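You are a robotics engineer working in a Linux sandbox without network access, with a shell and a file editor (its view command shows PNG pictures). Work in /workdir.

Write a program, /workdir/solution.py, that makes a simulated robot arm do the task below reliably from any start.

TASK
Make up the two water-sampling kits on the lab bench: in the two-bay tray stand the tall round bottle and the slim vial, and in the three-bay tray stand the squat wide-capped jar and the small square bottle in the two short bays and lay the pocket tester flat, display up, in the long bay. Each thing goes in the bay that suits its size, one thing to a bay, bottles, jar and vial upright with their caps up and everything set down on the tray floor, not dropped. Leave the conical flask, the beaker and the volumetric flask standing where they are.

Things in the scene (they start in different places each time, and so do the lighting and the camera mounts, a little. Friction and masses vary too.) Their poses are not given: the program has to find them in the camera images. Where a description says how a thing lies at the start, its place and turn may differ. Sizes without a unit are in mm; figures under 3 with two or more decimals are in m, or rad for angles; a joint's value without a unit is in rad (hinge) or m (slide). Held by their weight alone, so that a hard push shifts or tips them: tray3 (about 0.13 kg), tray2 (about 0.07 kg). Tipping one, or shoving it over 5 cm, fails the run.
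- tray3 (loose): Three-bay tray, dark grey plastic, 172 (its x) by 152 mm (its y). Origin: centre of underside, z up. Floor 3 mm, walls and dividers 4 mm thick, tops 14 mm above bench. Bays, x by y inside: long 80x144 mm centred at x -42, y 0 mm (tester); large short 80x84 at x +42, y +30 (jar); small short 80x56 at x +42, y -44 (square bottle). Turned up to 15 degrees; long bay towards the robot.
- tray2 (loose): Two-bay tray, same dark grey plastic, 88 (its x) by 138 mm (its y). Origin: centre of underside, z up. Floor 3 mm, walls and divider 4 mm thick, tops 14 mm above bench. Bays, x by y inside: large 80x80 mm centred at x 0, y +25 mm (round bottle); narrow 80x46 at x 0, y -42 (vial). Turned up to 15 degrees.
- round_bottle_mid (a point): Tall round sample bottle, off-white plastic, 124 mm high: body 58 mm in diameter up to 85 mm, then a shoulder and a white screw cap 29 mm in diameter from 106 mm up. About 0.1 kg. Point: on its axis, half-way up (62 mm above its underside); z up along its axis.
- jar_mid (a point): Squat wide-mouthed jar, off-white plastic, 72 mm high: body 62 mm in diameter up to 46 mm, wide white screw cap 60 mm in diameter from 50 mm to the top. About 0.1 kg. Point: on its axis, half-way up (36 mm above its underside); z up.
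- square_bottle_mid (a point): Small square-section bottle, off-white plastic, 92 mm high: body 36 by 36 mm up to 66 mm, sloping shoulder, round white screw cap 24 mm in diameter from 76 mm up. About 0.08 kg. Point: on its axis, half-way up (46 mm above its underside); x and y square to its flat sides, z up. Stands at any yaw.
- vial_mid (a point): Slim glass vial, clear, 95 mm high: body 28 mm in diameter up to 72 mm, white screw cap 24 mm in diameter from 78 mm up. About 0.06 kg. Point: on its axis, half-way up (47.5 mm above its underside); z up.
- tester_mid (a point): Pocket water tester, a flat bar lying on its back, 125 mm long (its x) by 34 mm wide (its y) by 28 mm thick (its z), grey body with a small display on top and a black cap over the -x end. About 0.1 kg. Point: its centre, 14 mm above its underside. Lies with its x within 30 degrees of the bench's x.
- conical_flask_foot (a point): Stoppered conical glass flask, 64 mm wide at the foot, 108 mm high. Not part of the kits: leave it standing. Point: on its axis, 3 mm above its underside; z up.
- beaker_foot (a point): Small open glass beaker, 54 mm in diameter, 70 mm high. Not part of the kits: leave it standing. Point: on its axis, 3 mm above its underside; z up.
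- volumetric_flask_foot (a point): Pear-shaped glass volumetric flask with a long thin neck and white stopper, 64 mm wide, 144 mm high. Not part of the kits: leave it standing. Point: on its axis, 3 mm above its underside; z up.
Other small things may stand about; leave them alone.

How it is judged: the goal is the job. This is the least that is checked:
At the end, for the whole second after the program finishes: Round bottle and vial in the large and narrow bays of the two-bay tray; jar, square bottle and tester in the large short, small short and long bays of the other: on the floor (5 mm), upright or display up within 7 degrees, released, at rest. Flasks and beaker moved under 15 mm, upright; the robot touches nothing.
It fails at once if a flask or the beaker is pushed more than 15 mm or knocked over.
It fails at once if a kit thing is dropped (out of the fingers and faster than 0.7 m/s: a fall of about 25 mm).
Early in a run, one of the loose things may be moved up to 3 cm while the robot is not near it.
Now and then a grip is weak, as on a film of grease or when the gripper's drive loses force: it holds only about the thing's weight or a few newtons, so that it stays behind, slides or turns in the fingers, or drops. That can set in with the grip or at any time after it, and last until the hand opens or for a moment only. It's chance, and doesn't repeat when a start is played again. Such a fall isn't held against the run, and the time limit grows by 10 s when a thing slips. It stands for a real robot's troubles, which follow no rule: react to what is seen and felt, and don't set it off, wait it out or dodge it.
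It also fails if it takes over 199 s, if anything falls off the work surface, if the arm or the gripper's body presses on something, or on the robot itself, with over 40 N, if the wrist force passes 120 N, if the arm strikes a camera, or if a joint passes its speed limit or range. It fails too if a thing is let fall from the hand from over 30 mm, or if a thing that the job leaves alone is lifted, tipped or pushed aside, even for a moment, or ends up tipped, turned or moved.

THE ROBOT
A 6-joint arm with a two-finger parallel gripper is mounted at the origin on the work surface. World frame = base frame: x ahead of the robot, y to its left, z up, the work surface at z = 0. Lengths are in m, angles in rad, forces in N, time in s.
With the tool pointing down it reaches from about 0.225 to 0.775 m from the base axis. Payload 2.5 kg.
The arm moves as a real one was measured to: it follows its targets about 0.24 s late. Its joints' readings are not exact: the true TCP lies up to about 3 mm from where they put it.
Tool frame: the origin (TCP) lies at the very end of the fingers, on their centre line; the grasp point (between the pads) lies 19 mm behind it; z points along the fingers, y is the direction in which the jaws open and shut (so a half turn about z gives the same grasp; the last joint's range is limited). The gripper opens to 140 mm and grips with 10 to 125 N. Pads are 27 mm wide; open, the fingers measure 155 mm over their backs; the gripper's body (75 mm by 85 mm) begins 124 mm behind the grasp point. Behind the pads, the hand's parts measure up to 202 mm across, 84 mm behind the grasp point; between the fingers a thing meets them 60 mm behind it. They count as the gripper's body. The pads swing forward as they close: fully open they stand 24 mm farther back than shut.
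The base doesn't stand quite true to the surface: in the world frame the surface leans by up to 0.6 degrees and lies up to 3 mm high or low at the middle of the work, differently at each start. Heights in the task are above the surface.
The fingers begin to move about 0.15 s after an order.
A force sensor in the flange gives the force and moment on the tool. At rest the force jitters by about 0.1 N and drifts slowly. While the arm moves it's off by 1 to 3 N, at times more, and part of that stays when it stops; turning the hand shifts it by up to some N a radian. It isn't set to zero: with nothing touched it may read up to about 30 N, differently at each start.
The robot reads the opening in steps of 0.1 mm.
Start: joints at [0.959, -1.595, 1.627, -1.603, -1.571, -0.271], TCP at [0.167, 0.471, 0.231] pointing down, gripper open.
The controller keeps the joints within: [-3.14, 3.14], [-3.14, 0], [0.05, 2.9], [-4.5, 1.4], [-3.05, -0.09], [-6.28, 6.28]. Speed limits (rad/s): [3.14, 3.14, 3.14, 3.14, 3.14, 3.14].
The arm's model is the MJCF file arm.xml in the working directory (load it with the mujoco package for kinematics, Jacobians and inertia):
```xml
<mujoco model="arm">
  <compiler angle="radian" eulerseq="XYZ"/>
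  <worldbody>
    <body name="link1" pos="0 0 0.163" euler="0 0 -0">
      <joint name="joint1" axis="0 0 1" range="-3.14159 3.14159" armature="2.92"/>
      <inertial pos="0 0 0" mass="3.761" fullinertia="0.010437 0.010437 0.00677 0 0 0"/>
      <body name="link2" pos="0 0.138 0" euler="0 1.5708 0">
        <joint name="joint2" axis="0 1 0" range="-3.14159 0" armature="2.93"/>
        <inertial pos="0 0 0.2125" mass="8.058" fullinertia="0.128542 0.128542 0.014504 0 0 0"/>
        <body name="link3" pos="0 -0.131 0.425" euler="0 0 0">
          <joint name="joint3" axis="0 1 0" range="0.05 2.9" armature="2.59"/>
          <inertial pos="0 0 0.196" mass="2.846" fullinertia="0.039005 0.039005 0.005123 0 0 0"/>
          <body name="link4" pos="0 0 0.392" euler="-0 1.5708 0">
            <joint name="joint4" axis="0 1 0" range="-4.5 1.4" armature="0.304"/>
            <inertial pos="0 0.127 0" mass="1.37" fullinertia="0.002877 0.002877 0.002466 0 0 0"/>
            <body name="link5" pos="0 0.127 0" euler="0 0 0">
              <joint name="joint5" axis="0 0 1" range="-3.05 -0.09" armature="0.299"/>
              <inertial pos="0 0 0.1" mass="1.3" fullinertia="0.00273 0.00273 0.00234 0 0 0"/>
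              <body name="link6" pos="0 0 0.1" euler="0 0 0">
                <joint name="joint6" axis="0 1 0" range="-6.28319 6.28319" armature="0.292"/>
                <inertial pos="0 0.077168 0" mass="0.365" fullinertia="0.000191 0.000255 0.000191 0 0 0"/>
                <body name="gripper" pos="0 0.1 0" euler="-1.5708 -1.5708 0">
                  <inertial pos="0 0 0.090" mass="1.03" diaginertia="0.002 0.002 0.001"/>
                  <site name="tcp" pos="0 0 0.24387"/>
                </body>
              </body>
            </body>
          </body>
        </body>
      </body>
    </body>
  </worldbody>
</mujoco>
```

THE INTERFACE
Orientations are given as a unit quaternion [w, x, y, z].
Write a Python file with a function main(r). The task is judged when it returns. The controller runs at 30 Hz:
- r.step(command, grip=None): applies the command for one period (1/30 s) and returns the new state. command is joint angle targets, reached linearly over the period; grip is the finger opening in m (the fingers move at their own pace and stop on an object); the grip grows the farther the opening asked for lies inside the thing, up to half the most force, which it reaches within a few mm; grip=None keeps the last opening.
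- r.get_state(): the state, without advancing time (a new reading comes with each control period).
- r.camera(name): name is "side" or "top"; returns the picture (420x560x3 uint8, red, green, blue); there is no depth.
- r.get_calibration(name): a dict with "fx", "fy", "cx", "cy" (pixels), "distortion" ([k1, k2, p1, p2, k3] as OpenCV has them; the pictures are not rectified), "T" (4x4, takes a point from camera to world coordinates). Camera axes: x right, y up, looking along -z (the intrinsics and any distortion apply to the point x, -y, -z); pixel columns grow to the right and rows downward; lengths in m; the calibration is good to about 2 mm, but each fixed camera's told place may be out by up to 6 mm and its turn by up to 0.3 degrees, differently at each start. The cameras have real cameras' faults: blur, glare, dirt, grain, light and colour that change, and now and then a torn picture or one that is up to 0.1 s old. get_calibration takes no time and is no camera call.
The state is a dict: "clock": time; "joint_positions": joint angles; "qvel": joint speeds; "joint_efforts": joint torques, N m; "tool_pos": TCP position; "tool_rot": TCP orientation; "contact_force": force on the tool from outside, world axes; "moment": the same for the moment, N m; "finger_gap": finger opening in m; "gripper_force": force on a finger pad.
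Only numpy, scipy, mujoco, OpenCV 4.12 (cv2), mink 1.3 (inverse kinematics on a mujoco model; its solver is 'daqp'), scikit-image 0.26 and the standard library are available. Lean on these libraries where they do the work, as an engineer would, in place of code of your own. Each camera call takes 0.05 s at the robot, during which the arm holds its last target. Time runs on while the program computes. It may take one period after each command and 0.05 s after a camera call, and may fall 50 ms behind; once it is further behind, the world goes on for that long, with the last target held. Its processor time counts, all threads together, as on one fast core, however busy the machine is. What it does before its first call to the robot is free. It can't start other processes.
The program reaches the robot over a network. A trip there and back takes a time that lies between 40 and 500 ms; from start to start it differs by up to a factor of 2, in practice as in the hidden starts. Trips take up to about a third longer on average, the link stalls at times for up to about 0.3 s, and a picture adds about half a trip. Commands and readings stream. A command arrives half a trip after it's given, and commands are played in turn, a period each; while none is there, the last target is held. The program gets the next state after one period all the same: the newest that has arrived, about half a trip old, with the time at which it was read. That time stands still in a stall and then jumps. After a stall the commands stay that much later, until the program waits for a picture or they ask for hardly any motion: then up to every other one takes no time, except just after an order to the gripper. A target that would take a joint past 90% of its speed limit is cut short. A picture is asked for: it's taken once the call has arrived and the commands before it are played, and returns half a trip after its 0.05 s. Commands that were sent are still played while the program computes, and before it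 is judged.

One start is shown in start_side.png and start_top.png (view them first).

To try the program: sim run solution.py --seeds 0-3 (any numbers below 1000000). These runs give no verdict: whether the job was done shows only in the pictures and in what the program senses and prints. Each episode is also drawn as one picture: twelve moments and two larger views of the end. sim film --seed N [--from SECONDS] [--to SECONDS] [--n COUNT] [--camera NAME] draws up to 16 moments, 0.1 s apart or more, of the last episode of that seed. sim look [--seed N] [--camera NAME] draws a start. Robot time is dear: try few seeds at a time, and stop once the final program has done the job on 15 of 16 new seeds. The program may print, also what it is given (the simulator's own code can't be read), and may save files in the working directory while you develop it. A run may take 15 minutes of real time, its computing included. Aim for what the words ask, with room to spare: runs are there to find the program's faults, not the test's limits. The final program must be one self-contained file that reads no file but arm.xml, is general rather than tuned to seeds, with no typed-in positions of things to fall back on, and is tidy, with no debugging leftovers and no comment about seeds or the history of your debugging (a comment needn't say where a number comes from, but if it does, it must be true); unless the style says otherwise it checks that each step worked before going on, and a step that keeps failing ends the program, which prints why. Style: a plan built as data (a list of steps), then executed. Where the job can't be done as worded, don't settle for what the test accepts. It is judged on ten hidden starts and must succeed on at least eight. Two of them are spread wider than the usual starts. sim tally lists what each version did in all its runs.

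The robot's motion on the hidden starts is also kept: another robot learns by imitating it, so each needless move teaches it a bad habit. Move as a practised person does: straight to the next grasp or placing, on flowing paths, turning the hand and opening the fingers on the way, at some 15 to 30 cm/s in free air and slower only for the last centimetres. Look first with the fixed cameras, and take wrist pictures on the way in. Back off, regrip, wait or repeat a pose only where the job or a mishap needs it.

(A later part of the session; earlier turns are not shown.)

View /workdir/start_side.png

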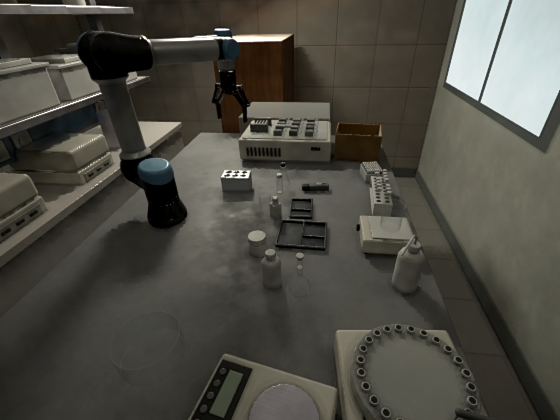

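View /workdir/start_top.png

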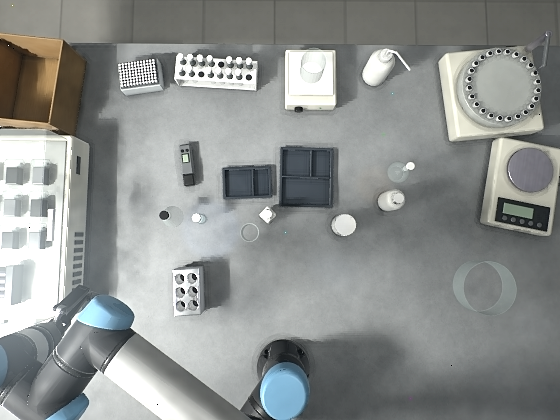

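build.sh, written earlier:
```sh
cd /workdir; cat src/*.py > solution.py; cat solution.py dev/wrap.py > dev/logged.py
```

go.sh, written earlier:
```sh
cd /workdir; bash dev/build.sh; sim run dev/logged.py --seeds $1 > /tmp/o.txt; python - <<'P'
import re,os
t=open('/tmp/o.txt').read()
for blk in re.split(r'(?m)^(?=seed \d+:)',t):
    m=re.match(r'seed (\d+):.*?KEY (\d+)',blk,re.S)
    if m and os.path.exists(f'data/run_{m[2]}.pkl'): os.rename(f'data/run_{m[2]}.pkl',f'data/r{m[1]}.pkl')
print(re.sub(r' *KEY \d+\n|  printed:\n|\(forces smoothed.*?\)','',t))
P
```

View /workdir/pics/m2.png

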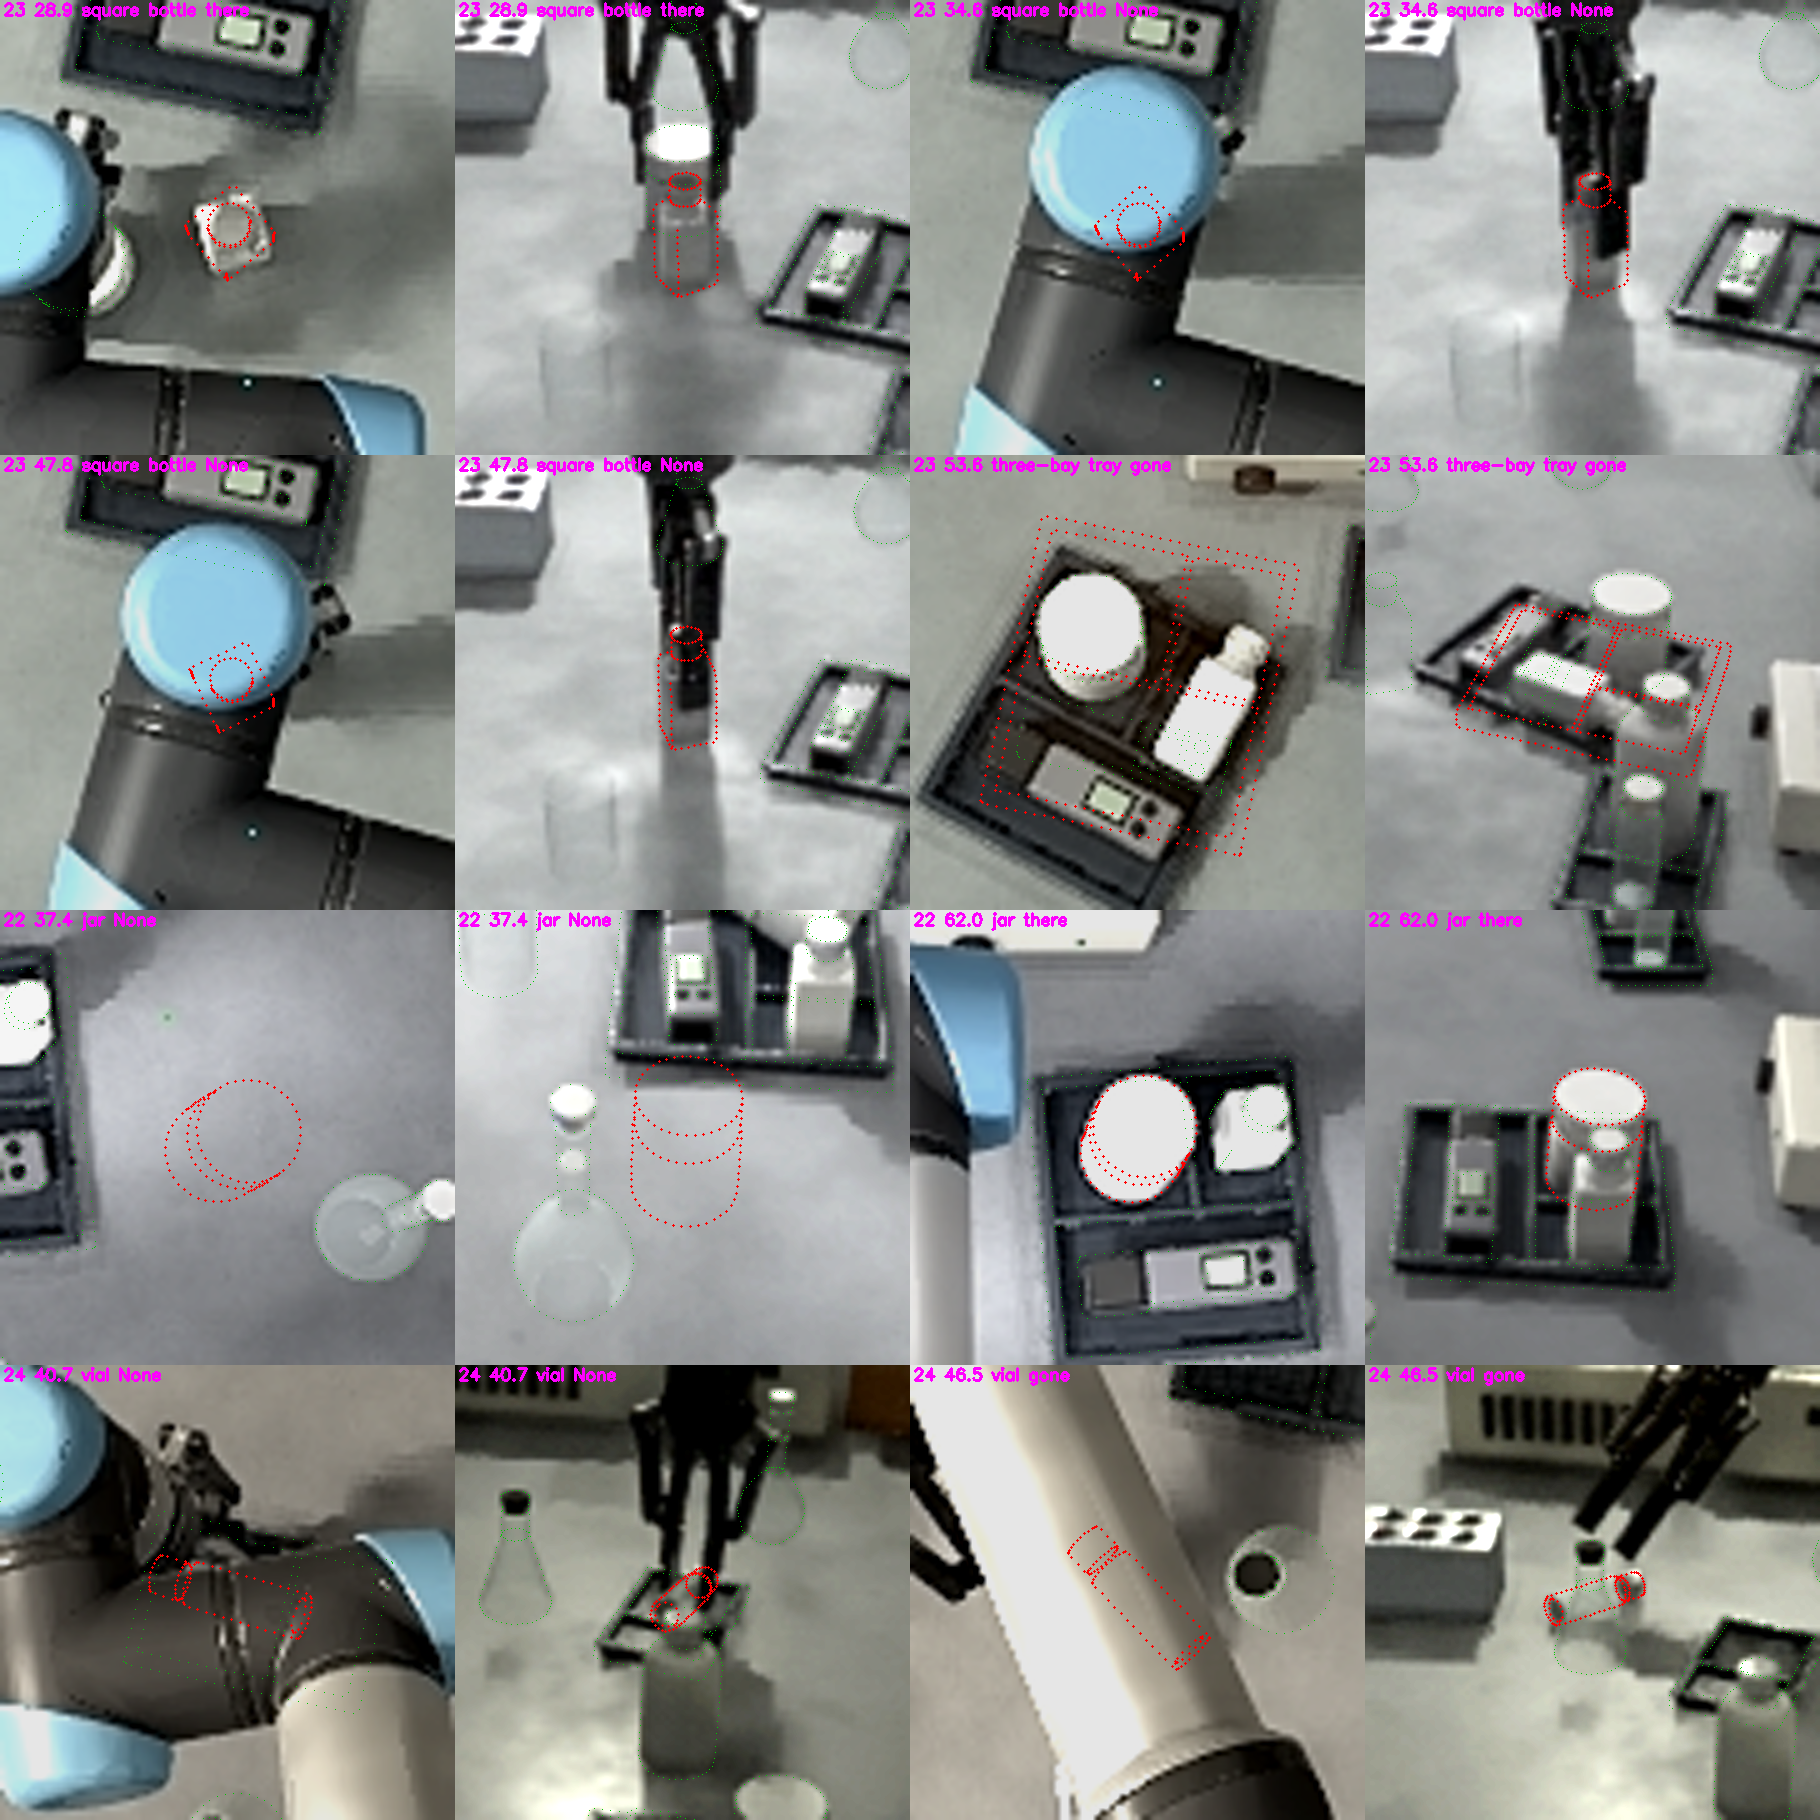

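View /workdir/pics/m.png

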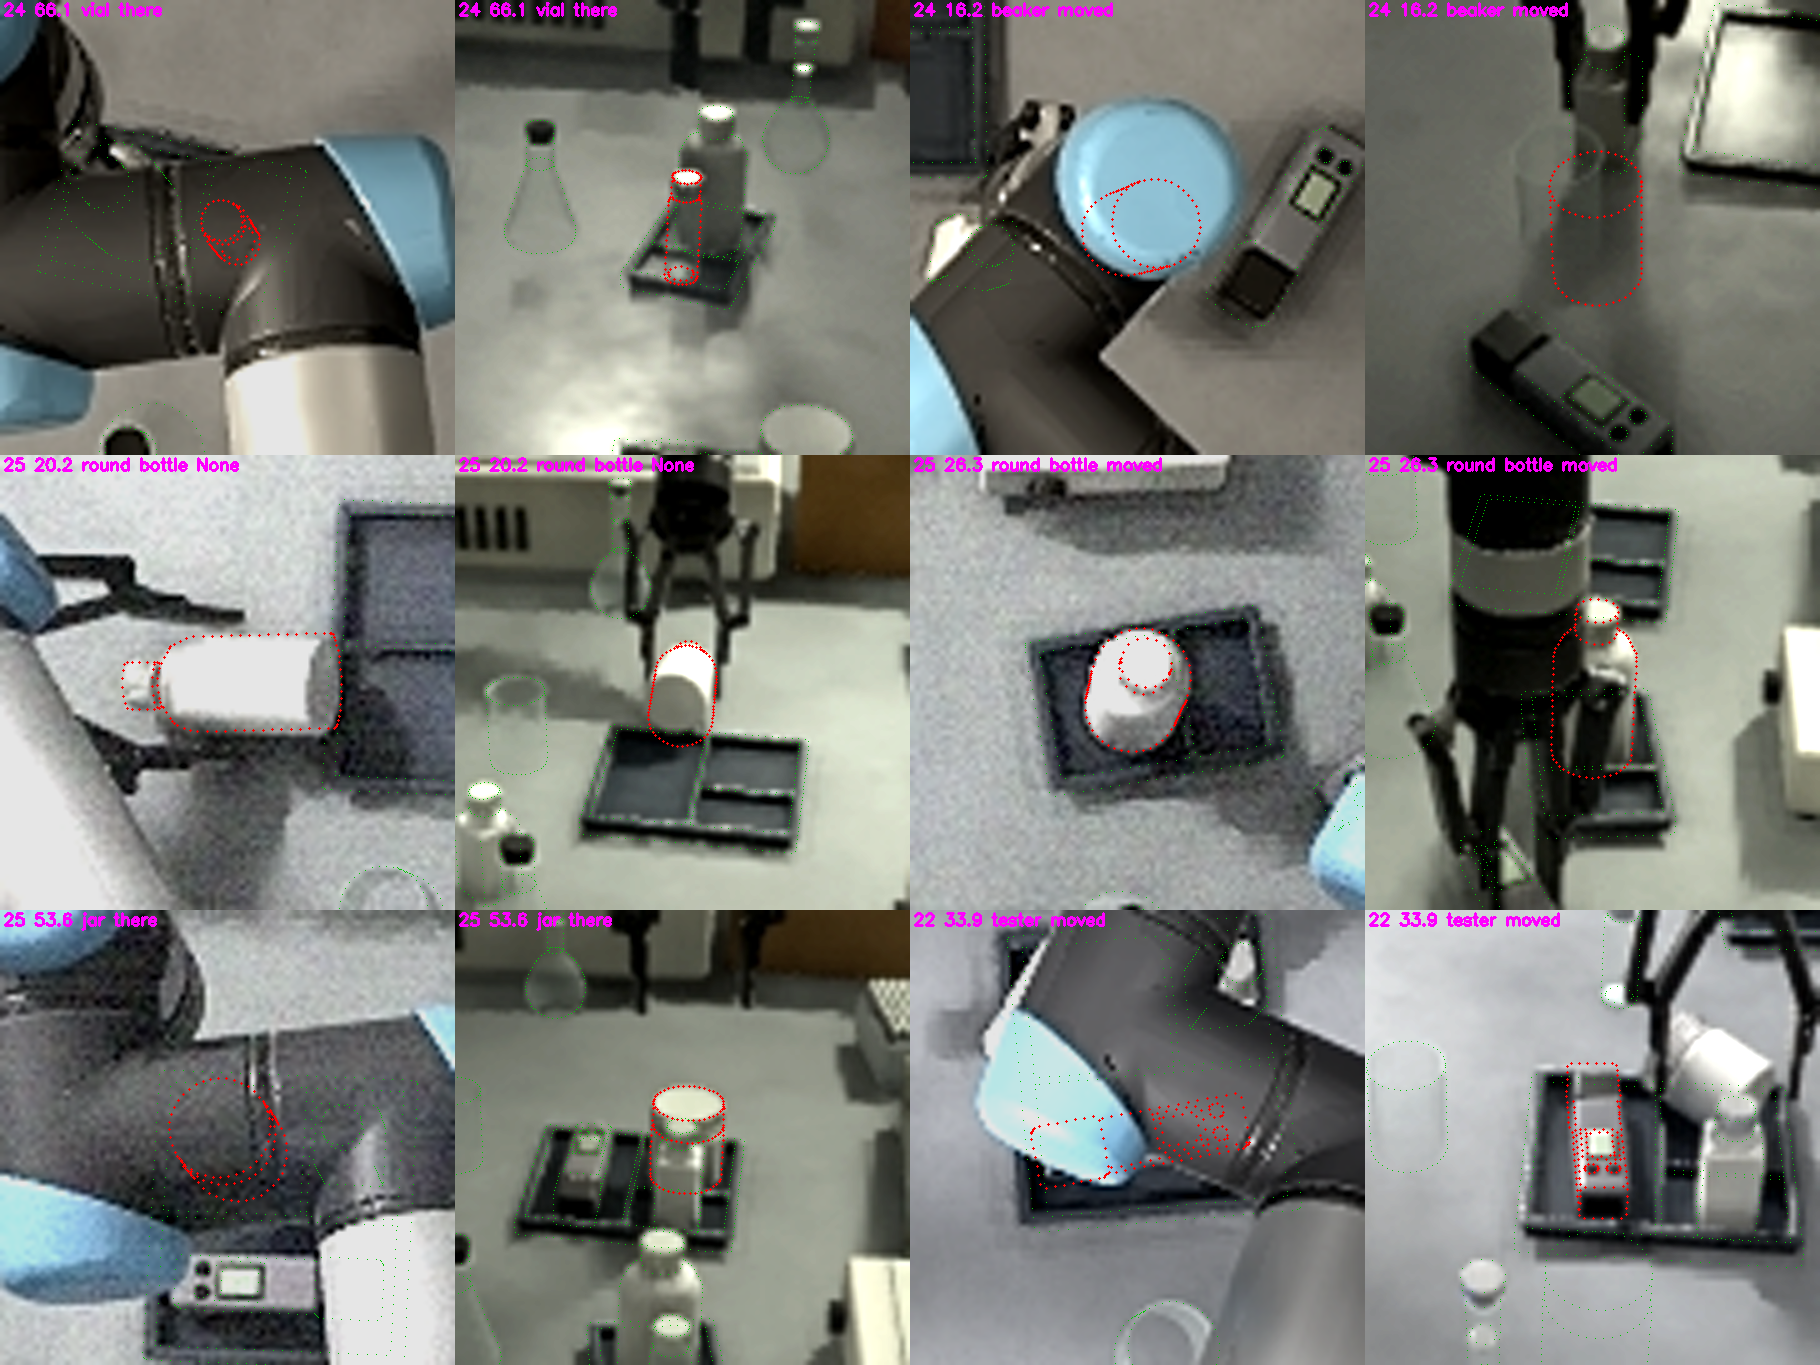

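```bash
cd /workdir && wc -l src/*.py && cat src/10_head.py src/20_shapes.py
```

```bash
cd /workdir && cat src/30_vision.py
```

```bash
cd /workdir && cat src/40_arm.py src/50_plan.py
```

```bash
cd /workdir && cat src/60_job.py; cat dev/wrap.py dev/go.sh dev/build.sh
```

```text
   30 src/10_head.py
  203 src/20_shapes.py
  413 src/30_vision.py
  251 src/40_arm.py
  193 src/50_plan.py
  305 src/60_job.py
 1395 total
"""Makes up the two water-sampling kits.

Things are found by matching the edges of their models in both fixed cameras. The cameras'
poses are refined against each other and against the blue cap on the arm's wrist. The job is
planned as a list of steps; each step checks its outcome, and a mishap leads to a new plan.
Lengths are in m, except in the tables of shapes and grips, which are in mm.
"""
import copy
import itertools
from collections import Counter
from dataclasses import dataclass, field, replace

import cv2
import mink
import mujoco
import numpy as np
from scipy.optimize import least_squares
from scipy.spatial import ConvexHull
from scipy.spatial.transform import Rotation

cv2.setNumThreads(1)
MM = 1e-3
DT = 1 / 30
UP = np.array([0.0, 0.0, 1.0])


class Mishap(Exception):
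    """A step did not have the outcome it should."""


# ---------------------------------------------------------------- geometry

def frame(position=(0, 0, 0), yaw=0.0):
    c, s = np.cos(yaw), np.sin(yaw)
    x, y, z = position
    return np.array([[c, -s, 0, x], [s, c, 0, y], [0, 0, 1, z], [0, 0, 0, 1.0]])


def turn(axis, angle):
    pose = np.eye(4)
    pose[:3, :3] = Rotation.from_euler(axis, angle).as_matrix()
    return pose


def apply(pose, points):
    return points @ pose[:3, :3].T + pose[:3, 3]


def dots(a, b):
    return np.einsum('ij,ij->i', a, b)


def lathe(*profile, n=20, at=(0, 0)):
    """Points of a body of revolution, from (radius, height) pairs in mm."""
    a = np.linspace(0, 2 * np.pi, n, endpoint=False)
    return MM * np.vstack([np.c_[at[0] + r * np.cos(a), at[1] + r * np.sin(a), np.full(n, z)]
                           for r, z in profile])


def box(x, y, z):
    """Corners of a box, from its extents in mm."""
    return MM * np.array(list(itertools.product(x, y, z)), float)


def grid(half, step):
    """A square of level offsets about zero."""
    a = step * np.arange(-round(half / step), round(half / step) + 1)
    return np.stack(np.broadcast_arrays(a[:, None], a[None, :], 0.0), -1)


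# ---------------------------------------------------------------- models of the things

# Brightness against the bench, -1 to 1: of a face that looks up, of an upright face in the
# top camera, and of an upright face in the side camera.
WHITE, GREY, BLACK = (1, 0.7, -0.3), (0.3, -0.6, -0.9), (-1, -1, -1)
BRIGHT, PLAIN = (1, 1, 1), (0, 0, 0)


@dataclass
class Part:
    """A convex piece of a thing, with the weights of its outline and of its sharp inner edges."""
    points: np.ndarray
    tone: tuple = PLAIN
    outline: float = 1.0
    crease: float = 0.0
    opaque: bool = True


def marking(points, tone, weight):
    return Part(points, tone, weight, opaque=False)


class Shape:
    """Convex parts, with their edges cut into short pieces to be looked for in a picture."""

    def __init__(self, *parts):
        self.parts = parts
        self.points = np.vstack([part.points for part in parts])
        self.height = self.points[:, 2].max()
        self.middle = UP * self.height / 2
        self.on_bench = True
        self.solids, pieces = [], []
        for index, part in enumerate(parts):
            hull = ConvexHull(part.points)
            if part.opaque:
                self.solids.append((index, np.unique(hull.equations.round(6), axis=0)))
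            for (face, corner), other in np.ndenumerate(hull.neighbors):
                n1, n2 = hull.equations[[face, other], :3]
                if other < face or n1 @ n2 > 0.9999:
                    continue
                a, b = part.points[np.delete(hull.simplices[face], corner)]
                count = int(np.ceil(np.linalg.norm(b - a) / (6 * MM)))
                step = (b - a) / count
                pieces += [(a + (i + 0.5) * step, step, n1, n2, index, part.tone, part.outline,
                            part.crease * (n1 @ n2 < 0.5), not part.opaque) for i in range(count)]
        (self.at, self.step, self.n1, self.n2, self.part, self.tone, self.outline,
         self.crease, self.inlaid) = map(np.array, zip(*pieces))

    def unhidden(self, pieces, eye):
        """Those edge pieces whose line of sight passes through no other part."""
        hidden = np.zeros(len(pieces), bool)
        for index, planes in self.solids:
            here = self.at[pieces] @ planes[:, :3].T + planes[:, 3] + 0.2 * MM
            there = planes[:, :3] @ eye + planes[:, 3]
            t = here / (here - there + 1e-12)
            enter = np.where(here > there, t, 0).max(1, initial=0)
            leave = np.where(here < there, t, 1).min(1, initial=1)
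            hidden |= (enter < leave) & (self.part[pieces] != index)
        return pieces[~hidden]

    def on_any_ground(self):
        """The same shape, expected to be neither lighter nor darker than what is behind it."""
        shape = copy.copy(self)
        shape.on_bench = False
        return shape

    def edges(self, camera, pose):
        """Pixels of the visible edge pieces, and the edge features expected at each."""
        rotation = pose[:3, :3]
        eye = (camera.position - pose[:3, 3]) @ rotation
        front1, front2 = dots(eye - self.at, self.n1) > 0, dots(eye - self.at, self.n2) > 0
        weight = np.where(front1 != front2, self.outline, self.crease * front1)
        k = self.unhidden(np.flatnonzero(weight), eye)
        at, n1, n2 = apply(pose, self.at[k]), self.n1[k] @ rotation.T, self.n2[k] @ rotation.T
        step = self.step[k] @ rotation.T
        across = np.cross(step, at - camera.position)
        across *= np.sign(dots(across, n1 - n2) * (front1[k] & front2[k])
                          - dots(across, n1 + n2) * (front1[k] * 1 - front2[k]))[:, None]
        pixels = camera.project(at)
        along = camera.project(at + step) - pixels
        length = np.linalg.norm(along, axis=1) + 1e-9
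        normal = along[:, ::-1] * (-1, 1) / length[:, None]
        nx, ny = normal.T * np.sign(dots(normal, camera.project(at + across) - pixels))
        up, upright = self.tone[k, 0], self.tone[k, 1 + camera.index]
        tone1, tone2 = (upright + (up - upright) * np.clip(1.3 * n[:, 2], 0, 1) for n in (n1, n2))
        contrast = np.clip(tone1 * front1[k] - tone2 * front2[k], -1, 1)
        contrast *= self.on_bench | (front1[k] & front2[k]) | self.inlaid[k]
        expected = np.c_[contrast * nx, contrast * ny, 0.5 * (nx * nx - ny * ny), nx * ny]
        weight = weight[k] * length
        return pixels, expected * (weight / (weight @ (0.5 + np.abs(contrast))))[:, None]


def tray(length, width, *bays):
    """A tray with bays (x, y, length, width). Its contact shadow makes it look 3.5 mm larger."""
    x, y = length / 2 + 3.5, width / 2 + 3.5
    return Shape(Part(box((-x, x), (-y, y), (0, 14)), BLACK),
                 *(marking(box((cx - a / 2, cx + a / 2), (cy - b / 2, cy + b / 2), (13.9, 14.3)), BLACK, 0.8)
                   for cx, cy, a, b in bays))


# Where each kit thing goes: the tray, and the bay's centre and size in it.
BAYS = {'tester': ('three-bay tray', (-42, 0, 80, 144)),
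        'jar': ('three-bay tray', (42, 30, 80, 84)),
        'square bottle': ('three-bay tray', (42, -44, 80, 56)),
        'round bottle': ('two-bay tray', (0, 25, 80, 80)),
        'vial': ('two-bay tray', (0, -42, 80, 46))}
FLOOR = 3 * MM

TESTER_PANEL = (marking(box((11, 33), (-8.5, 8.5), (27.5, 28)), BRIGHT, 1.5),
                marking(box((7.5, 36.5), (-12, 12), (27.5, 28)), BLACK, 0.7),
                *(marking(lathe((4.5, 27.5), (4.5, 28), n=8, at=(45, y)), BLACK, 1.5) for y in (-7, 7)))

SHAPES = {
    'three-bay tray': tray(172, 152, *(bay for name, bay in BAYS.values() if name == 'three-bay tray')),
    'two-bay tray': tray(88, 138, *(bay for name, bay in BAYS.values() if name == 'two-bay tray')),
    'tester': Shape(
        Part(box((-25, 61.5), (-15, 15), (0, 27)), GREY, 0.5, 0.6),
        Part(box((-62.5, -24), (-17, 17), (0, 28)), BLACK),
        *TESTER_PANEL),
    'jar': Shape(
        Part(lathe((31, 0), (31, 46), (28, 50)), WHITE, 0.8),
        Part(lathe((30, 50), (30, 72)), WHITE, 1.0, 1.0)),
    'round bottle': Shape(
        Part(lathe((29, 0), (29, 85), (24, 96), (13, 103)), WHITE),
        Part(lathe((14.5, 106), (14.5, 124), n=16), WHITE, 1.2, 1.2)),
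    'square bottle': Shape(
        Part(np.vstack([box((-18, 18), (-18, 18), (0, 66)), lathe((11, 75), n=8)]), WHITE, 1.0, 0.4),
        Part(lathe((12, 76), (12, 92), n=12), WHITE, 1.0, 1.0)),
    'vial': Shape(
        Part(lathe((14, 0), (14, 72), n=12), PLAIN, 0.7, opaque=False),
        marking(lathe((11, 2.5), (11, 3), n=12), BRIGHT, 1.0),
        Part(lathe((12, 78), (12, 95), n=12), WHITE, 1.2, 1.2)),
    'conical flask': Shape(
        Part(lathe((30, 0), (32, 6), (12, 72)), PLAIN, 0.6, opaque=False),
        Part(lathe((12, 72), (12, 96), n=12), PLAIN, 0.1, opaque=False),
        Part(lathe((11, 96), (12.5, 108), n=12), BLACK, 2.0)),
    'volumetric flask': Shape(
        Part(lathe((16, 0), (27, 10), (32, 26), (30, 40), (21, 56), (8, 70)), PLAIN, 1.0, opaque=False),
        Part(lathe((8, 70), (9, 130), n=12), PLAIN, 0.1, opaque=False),
        marking(lathe((7, 102.5), (7, 103), n=8), BRIGHT, 1.2),
        Part(lathe((10, 132), (11.5, 144), n=12), WHITE, 1.4, 1.4)),
    'beaker': Shape(
        Part(lathe((26, 0), (26, 70)), PLAIN, 1.0, 0.5, opaque=False)),
}
TRAYS = ('three-bay tray', 'two-bay tray')
GLASSWARE = ('conical flask', 'volumetric flask', 'beaker')

# The turns worth trying for a thing that is not round.
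YAWS = {'three-bay tray': np.radians(np.arange(-12, 13, 8)),
        'two-bay tray': np.radians(np.arange(-12, 13, 8)),
        'tester': np.radians(np.arange(0, 360, 22.5)),
        'square bottle': np.radians(np.arange(0, 90, 30))}

# Stand-ins for the first, rough search, which care less about the turn.
PROBES = {'tester': Shape(*TESTER_PANEL, marking(box((-50, -24), (-15, 15), (27.5, 28)), BLACK, 0.4)),
          'square bottle': Shape(Part(lathe((21, 0), (21, 66), (11, 75), n=12), WHITE),
                                 SHAPES['square bottle'].parts[1])}

# The blue cap on the wrist, about the tool's axis from link6's origin. Its rim is cut aslant.
WRIST_CAP = Shape(Part(np.vstack([lathe((40.3, 20), at=(0, -3.6)) @ [[1, 0, 0], [0, 1, -0.37], [0, 0, 1]],
                                  lathe((37.2, 46.2), (32.1, 54.5), at=(0, -2.9))]), BRIGHT))
```

```text
# ---------------------------------------------------------------- pictures

PAD = 100  # blank pixels round the feature images


class Camera:
    def __init__(self, name, index, calibration):
        self.name, self.index = name, index
        self.focal = np.array([calibration['fx'], calibration['fy']])
        self.centre = np.array([calibration['cx'], calibration['cy']])
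        self.told = np.array(calibration['T'], float)
        self.correct(np.zeros(6))

    def correct(self, error):
        """Shifts and turns the camera from its told pose."""
        self.error = error
        self.position = self.told[:3, 3] + error[:3]
        self.axes = cv2.Rodrigues(error[3:])[0] @ self.told[:3, :3] * (1, -1, -1)

    def depth(self, point):
        return (point - self.position) @ self.axes[:, 2]

    def project(self, points):
        p = (points - self.position) @ self.axes
        return p[..., :2] / p[..., 2:] * self.focal + self.centre


def edge_features(image, faintest):
    """Per pixel: the contrast-normalised gradient, and the same with its sign squared away."""
    image = cv2.GaussianBlur(image, (0, 0), 0.6)
    gx, gy = (cv2.Scharr(image, cv2.CV_32F, *order, scale=1 / 32) for order in ((1, 0), (0, 1)))
    energy = gx * gx + gy * gy
    floor = faintest ** 2 + 3 * float(np.median(energy[::4, ::4]))
    scale = 1 / np.sqrt(0.5 * energy + 0.7 * cv2.GaussianBlur(energy, (0, 0), 1.5) + floor)
    gx, gy = gx * scale, gy * scale
    features = cv2.GaussianBlur(cv2.merge([gx, gy, gx * gx - gy * gy, 2 * gx * gy]), (0, 0), 0.6)
    return cv2.copyMakeBorder(features, PAD, PAD, PAD, PAD, cv2.BORDER_CONSTANT)


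def correlate(features, pixels, expected, low, high):
    """How well the edges match for every whole-pixel shift from low to high."""
    corner = np.floor(pixels.min(0)).astype(int)
    width, height = np.floor(pixels.max(0)).astype(int) - corner + 2
    (x0, y0), (x1, y1) = corner + low + PAD, corner + high + PAD + (width, height)
    if min(x0, y0) < 0 or x1 > features.shape[1] or y1 > features.shape[0]:
        return np.zeros((high - low + 1)[::-1], np.float32)
    columns = np.maximum(0, 1 - np.abs(pixels[:, :1] - corner[0] - np.arange(width)))
    rows = np.maximum(0, 1 - np.abs(pixels[:, 1:] - corner[1] - np.arange(height)))
    template = rows.T @ (columns[:, :, None] * expected[:, None, :]).reshape(len(pixels), -1)
    template = template.reshape(height, width, 4).astype(np.float32)
    return cv2.matchTemplate(features[y0:y1, x0:x1], template, cv2.TM_CCORR)


def best_shift(features, pixels, expected, reach):
    """The best match within reach pixels: its score, and its shift to a fraction of a pixel."""
    limit = np.full(2, reach + 1)
    response = correlate(features, pixels, expected, -limit, limit)
    j, i = np.unravel_index(response[1:-1, 1:-1].argmax(), (2 * reach + 1,) * 2)
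    near = response[j:j + 3, i:i + 3]
    before, after = near[(1, 0), (0, 1)], near[(1, 2), (2, 1)]
    fraction = (after - before) / np.maximum(2 * (2 * near[1, 1] - before - after), 1e-6)
    return float(near[1, 1]), np.array([i, j]) - reach + np.clip(fraction, -1, 1)


class View:
    """What one camera saw, with the parts of the picture that the arm covers left out."""

    def __init__(self, camera, pictures, limbs):
        self.camera = camera
        self.image = np.mean(np.array(pictures, np.float32), axis=0)
        self.features = edge_features(np.log(cv2.cvtColor(self.image, cv2.COLOR_RGB2GRAY) + 10), 0.008)
        self.arm = np.zeros(self.features.shape[:2], np.uint8)
        for points in limbs:
            self.paint(self.arm, points)
        self.features[self.arm > 0] = 0
        glare = cv2.copyMakeBorder(np.uint8(self.image.min(2) > 249), PAD, PAD, PAD, PAD, cv2.BORDER_CONSTANT)
        self.blind = cv2.blur(np.float32(glare | self.arm), (21, 21))

    def blueness(self):
        """1 where the picture is blue or burnt out, as the wrist cap is, and 0 elsewhere."""
        typical = np.median(self.image[::8, ::8], axis=(0, 1))
        red, _, blue = cv2.split(self.image * (typical.mean() / typical))
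        return np.clip(np.maximum(((blue - red) / (blue + 25) - 0.08) / 0.15, (self.image[..., 2] - 235) / 15), 0, 1)

    def paint(self, mask, points):
        pixels = np.round(self.camera.project(points) + PAD).astype(np.int32)
        cv2.fillConvexPoly(mask, cv2.convexHull(pixels), 1)

    def silhouette(self, things):
        mask = np.zeros_like(self.arm)
        for shape, pose in things:
            for part in shape.parts:
                if part.opaque:
                    self.paint(mask, apply(pose, part.points))
        return cv2.dilate(mask, np.ones((3, 3)))

    def explain(self, shape, pose):
        """Wipes out a thing that has been found, so that its edges mislead no later search."""
        mask = self.silhouette([(shape, pose)])
        for pixel in np.round(shape.edges(self.camera, pose)[0] + PAD).astype(int):
            cv2.circle(mask, tuple(pixel), 2, 1, -1)
        self.features[mask > 0] = 0

    def lookup(self, image, pixels):
        return cv2.remap(image, np.float32(pixels + PAD), None, cv2.INTER_NEAREST)

    def dazzled(self, point):
        return self.lookup(self.blind, self.camera.project(point)[None, None]).item() > 0.85

    def visible_edges(self, shape, pose, nearer):
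        """The thing's edges that nothing covers, and the share of the whole that they make up."""
        pixels, expected = shape.edges(self.camera, pose)
        free = self.lookup(self.arm | self.silhouette(nearer), pixels[None])[0] == 0
        weight = np.linalg.norm(expected, axis=1)
        return pixels, expected * free[:, None], weight @ free / weight.sum()

    def scores(self, shape, pose, offsets, slack=0):
        """At each offset from the pose: the match, give or take slack pixels, and how blind the view is."""
        pixels, expected = shape.edges(self.camera, pose)
        middle = apply(pose, shape.middle)
        places = self.camera.project(middle + offsets)
        shifts = places - self.camera.project(middle)
        corners = shifts[(0, 0, -1, -1), (0, -1, 0, -1)]
        low = np.floor(corners.min(0)).astype(int) - slack - 2
        high = np.ceil(corners.max(0)).astype(int) + slack + 2
        response = correlate(self.features, pixels, expected, low, high)
        if slack:
            response = cv2.dilate(response, np.ones((2 * slack + 1,) * 2))
        return (cv2.remap(response, np.float32(shifts - low), None, cv2.INTER_CUBIC),
                self.lookup(self.blind, places))

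    def clutter(self, shape, pose):
        """The density of edges in and round the thing's image, its own edges left out."""
        pixels = np.round(shape.edges(self.camera, pose)[0] + PAD).astype(np.int32)
        (x0, y0), (x1, y1) = np.maximum(pixels.min(0) - 6, 0), pixels.max(0) + 7
        strength = np.linalg.norm(self.features[y0:y1, x0:x1, :2], axis=2)
        mask = np.ones(strength.shape, np.uint8)
        for pixel in pixels - (x0, y0):
            cv2.circle(mask, tuple(pixel), 2, 0, -1)
        return cv2.mean(strength ** 2, mask)[0]


def evidence(views, shape, pose, offsets, slack):
    """The cameras' scores added up. Where one is blind the other counts for more."""
    if len(views) == 1:
        return views[0].scores(shape, pose, offsets)[0]
    top, top_blind = views[0].scores(shape, pose, offsets)
    side, side_blind = views[1].scores(shape, pose, offsets, slack)
    return top * (1 + 0.7 * side_blind) + side * (1 + 0.7 * top_blind)


# ---------------------------------------------------------------- the bench and what is on it

REACH = (0.25, 0.77)      # distances from the base at which things are looked for
HALF_WIDTH = 0.52         # and how far to either side
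WORK_MIDDLE = np.array([0.5, 0.0])
FALLEN_YAWS = np.radians(np.arange(0, 360, 15))


def lying(name, pitch=0.0):
    """The posture of a bottle on its side with its cap towards +x, one end raised by the pitch."""
    shape = SHAPES[name]
    height = shape.points[:, 0].max() + shape.height / 2 * abs(np.sin(pitch))
    return frame(UP * height) @ turn('y', np.pi / 2 - pitch) @ frame(-shape.middle)


@dataclass
class Thing:
    """A thing at one place: its position is worked out from the sightings of its middle."""
    name: str
    xy: np.ndarray
    yaw: float = 0.0
    posture: np.ndarray = field(default_factory=frame)
    floor: float = 0.0  # the thickness of the tray floor under it
    score: float = 0.0
    sightings: list = field(default_factory=list)

    @property
    def shape(self):
        return SHAPES[self.name].on_any_ground() if self.floor else SHAPES[self.name]

    @property
    def upright(self):
        return self.posture[2, 2] > 0.9

    def footprint(self):
        """A segment and a radius that fit inside the thing's outline on the bench."""
        points = apply(self.posture, self.shape.points)[:, :2]
        half = np.ptp(points, axis=0) / 2
        spine = np.linspace(-1, 1, 7)[:, None] * np.append(half - half.min(), 0)
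        return apply(frame((*self.xy, 0), self.yaw), spine), half.min()

    def overlaps(self, other):
        (a, ra), (b, rb) = self.footprint(), other.footprint()
        return np.linalg.norm(a[:, None] - b, axis=2).min() < ra + rb - 6 * MM


class Bench:
    """The estimate of the cameras, of the surface and of the things on it."""

    def __init__(self, cameras):
        self.cameras = cameras
        self.surface = np.zeros(3)  # height at the middle of the work, and slopes
        self.things = {}
        self.background = []  # the cameras' edge features at the start
        self.wrist_sightings = []
        self.level_changes = []

    def level(self, xy):
        return self.surface[0] + (xy - WORK_MIDDLE) @ self.surface[1:]

    def pose(self, thing):
        return frame((*thing.xy, self.level(thing.xy) + thing.floor), thing.yaw) @ thing.posture

    def layout(self):
        return {name: self.pose(thing) for name, thing in self.things.items()}

    def middle(self, thing):
        return apply(self.pose(thing), thing.shape.middle)

    def adjust(self):
        """Fits cameras, surface and positions to all sightings, within the stated tolerances."""
        things = [thing for thing in self.things.values() if thing.sightings]
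        heights = np.array([apply(t.posture, t.shape.middle)[2] + t.floor for t in things])
        spread = np.r_[np.tile([3 * MM] * 3 + [0.0025] * 3, 2), 2 * MM, 0.005, 0.005]
        wrist = np.reshape([point for point, _ in self.wrist_sightings], (-1, 3))
        seen = [(k, *sighting) for k, thing in enumerate(things) for sighting in thing.sightings]
        seen += [(len(things) + k, *sighting) for k, (_, sighting) in enumerate(self.wrist_sightings)]
        owners, indices, pixels, sigmas = map(np.array, zip(*seen))

        def residuals(x):
            self.cameras[0].correct(x[:6])
            self.cameras[1].correct(x[6:12])
            self.surface, xy = x[12:15], x[15:].reshape(-1, 2)
            points = np.vstack([np.c_[xy, self.level(xy) + heights], wrist])
            misses = np.array([c.project(points) for c in self.cameras])[indices, owners] - pixels
            felt = [(self.level(b) - self.level(a) - rise) / MM for a, b, rise in self.level_changes]
            misses = np.r_[(misses / sigmas[:, None]).ravel(), felt]
            return np.r_[x[:15] / spread, misses / (1 + (misses / 2) ** 2) ** 0.35]

        start = np.concatenate([c.error for c in self.cameras] + [self.surface] + [t.xy for t in things])
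        best = least_squares(residuals, start, x_scale=MM, ftol=1e-3, max_nfev=10).x
        residuals(best)
        for thing, xy in zip(things, best[15:].reshape(-1, 2)):
            thing.xy = xy

    def sight_wrist(self, views, pose):
        """Notes where each camera sees the wrist cap, whose pose the joints give."""
        for view in views:
            score, shift = best_shift(edge_features(view.blueness(), 0.03), *WRIST_CAP.edges(view.camera, pose), 7)
            if score > 0.45:
                point = apply(pose, UP * 45 * MM)
                sighting = view.camera.index, view.camera.project(point) + shift, 0.4 / score ** 2
                self.wrist_sightings.append((point, sighting))

    def sight(self, views, thing, reach=1):
        """Notes where each camera that has a fair view of the thing sees its middle."""
        middle, sightings = self.middle(thing), []
        for view, pixels, expected, share in self.outlook(views, thing):
            score, shift = best_shift(view.features, pixels, expected, reach)
            if share > 0.35 and score > 0.17:
                sightings.append((view.camera.index, view.camera.project(middle) + shift, 0.2 / score))
        return sightings

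    def outlook(self, views, thing):
        """Per view: the thing's edges, less those behind the arm or behind nearer things."""
        for view in views:
            depth = np.inf if thing.name in TRAYS else view.camera.depth(self.middle(thing))
            nearer = [(t.shape, self.pose(t)) for t in self.things.values() if t.name != thing.name
                      and t.name not in TRAYS and view.camera.depth(self.middle(t)) < depth]
            yield view, *view.visible_edges(thing.shape, self.pose(thing), nearer)

    def plain_from_side(self, name):
        """Whether the side camera will still tell the thing's place when the arm hides it from above."""
        return any(index == 1 and sigma < 0.2 / 0.33 for index, _, sigma in self.things[name].sightings)

    def sweep(self, views, thing, offsets, yaws, slack=0):
        """The thing at the best of these offsets and yaws."""
        trials = []
        for yaw in yaws:
            pose = self.pose(replace(thing, yaw=yaw))
            total = evidence(views, thing.shape, pose, offsets, slack)
            k = np.unravel_index(total.argmax(), total.shape)
            trials.append(replace(thing, xy=thing.xy + offsets[k][:2], yaw=yaw, score=float(total[k]), sightings=[]))
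        return max(trials, key=lambda trial: trial.score)

    def refine(self, views, thing, slack=0):
        """The best fit close to a rough one."""
        if thing.name not in YAWS and thing.upright:
            return self.sweep(views, thing, grid(6 * MM, MM / 2), [thing.yaw], slack)
        step = np.diff(YAWS[thing.name] if thing.upright else FALLEN_YAWS)[0]
        for share in (2, 4, 8):
            yaws = thing.yaw + np.array([-1, 0, 1]) * step / share
            thing = self.sweep(views, thing, grid(6 * MM, MM / 2), yaws, slack)
        return thing

    def peaks(self, views, shape, postures, half, count, slack):
        """The best-matching places anywhere in reach, as (score, xy, index of the posture)."""
        offsets, peaks, best = grid(half, 2.5 * MM), [], []
        for xy in itertools.product(np.arange(0.21 + half, REACH[1], 2 * half),
                                    np.arange(half - 0.56, 0.56, 2 * half)):
            places = offsets[..., :2] + xy
            radius = np.linalg.norm(places, axis=2)
            allowed = (radius > REACH[0]) & (radius < REACH[1]) & (np.abs(places[..., 1]) < HALF_WIDTH)
            for k, posture in enumerate(postures if allowed.any() else ()):
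                pose = frame((*xy, self.level(np.array(xy)))) @ posture
                total = allowed * evidence(views, shape, pose, offsets, slack)
                for _ in range(2):
                    _, score, _, (j, i) = cv2.minMaxLoc(total)
                    peaks.append((score, places[i, j], k))
                    cv2.circle(total, (j, i), 12, 0, -1)
        for score, xy, k in sorted(peaks, key=lambda peak: -peak[0]):
            if all(np.linalg.norm(xy - other) > 0.03 and score > 0.45 * top for top, other, _ in best):
                best.append((score, xy, k))
        return best[:count]

    def candidates(self, views, name, slack):
        """The likeliest places of a standing thing. Flat things show best from above."""
        probe = PROBES.get(name, SHAPES[name])
        if probe.height < 40 * MM:
            turns = [frame(yaw=yaw) for yaw in YAWS[name]]
            rough = [Thing(name, xy, YAWS[name][k])
                     for _, xy, k in self.peaks(views[:1], probe, turns, 0.14, 3, slack)]
        else:
            rough = [self.sweep(views, Thing(name, xy), grid(6 * MM, MM), YAWS.get(name, [0.0]), slack)
                     for _, xy, _ in self.peaks(views, probe, [frame()], 0.07, 5, slack)]
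        return [self.refine(views, thing, slack) for thing in rough]

    def choose(self, views, candidates, slack):
        """Takes the best candidate, wipes it from the views, and so on until each thing has one."""
        while candidates := [c for c in candidates if c.name not in self.things
                             and not any(c.overlaps(thing) for thing in self.things.values())]:
            for thing in candidates:
                pose = self.pose(thing)
                thing.score = (evidence(views, thing.shape, pose, grid(0, MM), slack).item()
                               - 0.6 * sum(view.clutter(thing.shape, pose) for view in views))
            best = max(candidates, key=lambda thing: thing.score)
            best.sightings = self.sight(views, best, slack + 1)
            self.things[best.name] = best
            for view in views:
                view.explain(best.shape, self.pose(best))

    def survey(self, views):
        """Finds everything, the plainest things first."""
        self.things, self.background = {}, [view.features.copy() for view in views]
        for names in (TRAYS, ('jar', 'round bottle', 'conical flask'), ('tester',),
                      ('square bottle', 'vial', 'volumetric flask'), ('beaker',)):
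            slack = 3 if names == TRAYS else 1
            self.choose(views, [c for name in names for c in self.candidates(views, name, slack)], slack)
            self.adjust()
        for view, features in zip(views, self.background):
            view.features = features
        for name, thing in self.things.items():
            thing.yaw = self.refine(views, thing).yaw
            thing.sightings = self.sight(views, thing)
        self.adjust()

    def follow(self, views, thing):
        """Looks for a known thing at and near its place: 'there', 'moved', 'gone' or 'hidden'."""
        outlook = [(view, best_shift(view.features, pixels, expected, 1)[0] / share)
                   for view, pixels, expected, share in self.outlook(views, thing)
                   if share > 0.45 and not view.dazzled(self.middle(thing))]
        if not outlook:
            return 'hidden'
        views, scores = zip(*outlook)
        nearby = self.sweep(views, thing, grid(40 * MM, 2 * MM), [thing.yaw])
        if np.linalg.norm(nearby.xy - thing.xy) > 5 * MM and nearby.score > 0.22 * len(views):
            nearby = self.refine(views, nearby)
            sightings = self.sight(views, nearby)
            if (sum(0.2 / sigma for _, _, sigma in sightings) > max(1.4 * sum(scores), 0.3 * len(views))
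                    and not any(nearby.overlaps(other) for other in self.neighbours(thing))):
                thing.xy, thing.yaw, thing.sightings = nearby.xy, nearby.yaw, sightings
                return 'moved'
        if max(scores) < 0.2:
            return 'gone'
        thing.sightings = thing.sightings[-4:] + self.sight(views, thing)
        return 'there'

    def over_tray(self, xy):
        return any((np.abs(apply(np.linalg.inv(self.pose(self.things[name])), np.append(xy, 0))[:2])
                    < SHAPES[name].points[:, :2].max(0)).all() for name in TRAYS)

    def relocate(self, views, name):
        """Finds a thing that has fallen, standing or lying, among the edges that are new since the start."""
        last = self.things.pop(name)
        for view, old in zip(views, self.background):
            view.features[np.sum(view.features[..., :2] * old[..., :2], axis=2) > 0.2] = 0
            for thing in self.neighbours(last):
                view.explain(thing.shape, self.pose(thing))
        found = self.candidates(views, name, 1)
        if name != 'tester':
            turns = [frame(yaw=yaw) @ lying(name) for yaw in FALLEN_YAWS]
            for _, xy, k in self.peaks(views, SHAPES[name], turns, 0.07, 4, 1):
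                pitches = (0, -0.12, 0.12) if self.over_tray(xy) else (0,)
                found += [self.refine(views, Thing(name, xy, FALLEN_YAWS[k] + flip, lying(name, pitch)), 1)
                          for flip in (0, np.pi) for pitch in pitches]
        found = [thing for thing in found if not any(map(thing.overlaps, self.neighbours(last)))]
        best = max(found, key=lambda thing: thing.score, default=None)
        if best is None or best.score < 0.45:
            self.things[name] = last
            return False
        best.floor = FLOOR * self.over_tray(best.xy)
        best.sightings = self.sight(views, best)
        self.things[name] = best
        self.adjust()
        return True

    def neighbours(self, thing):
        """The things that this one cannot share its place with."""
        return [other for other in self.things.values() if other.name != thing.name
                and not {other.name, thing.name} & set(TRAYS)]
```

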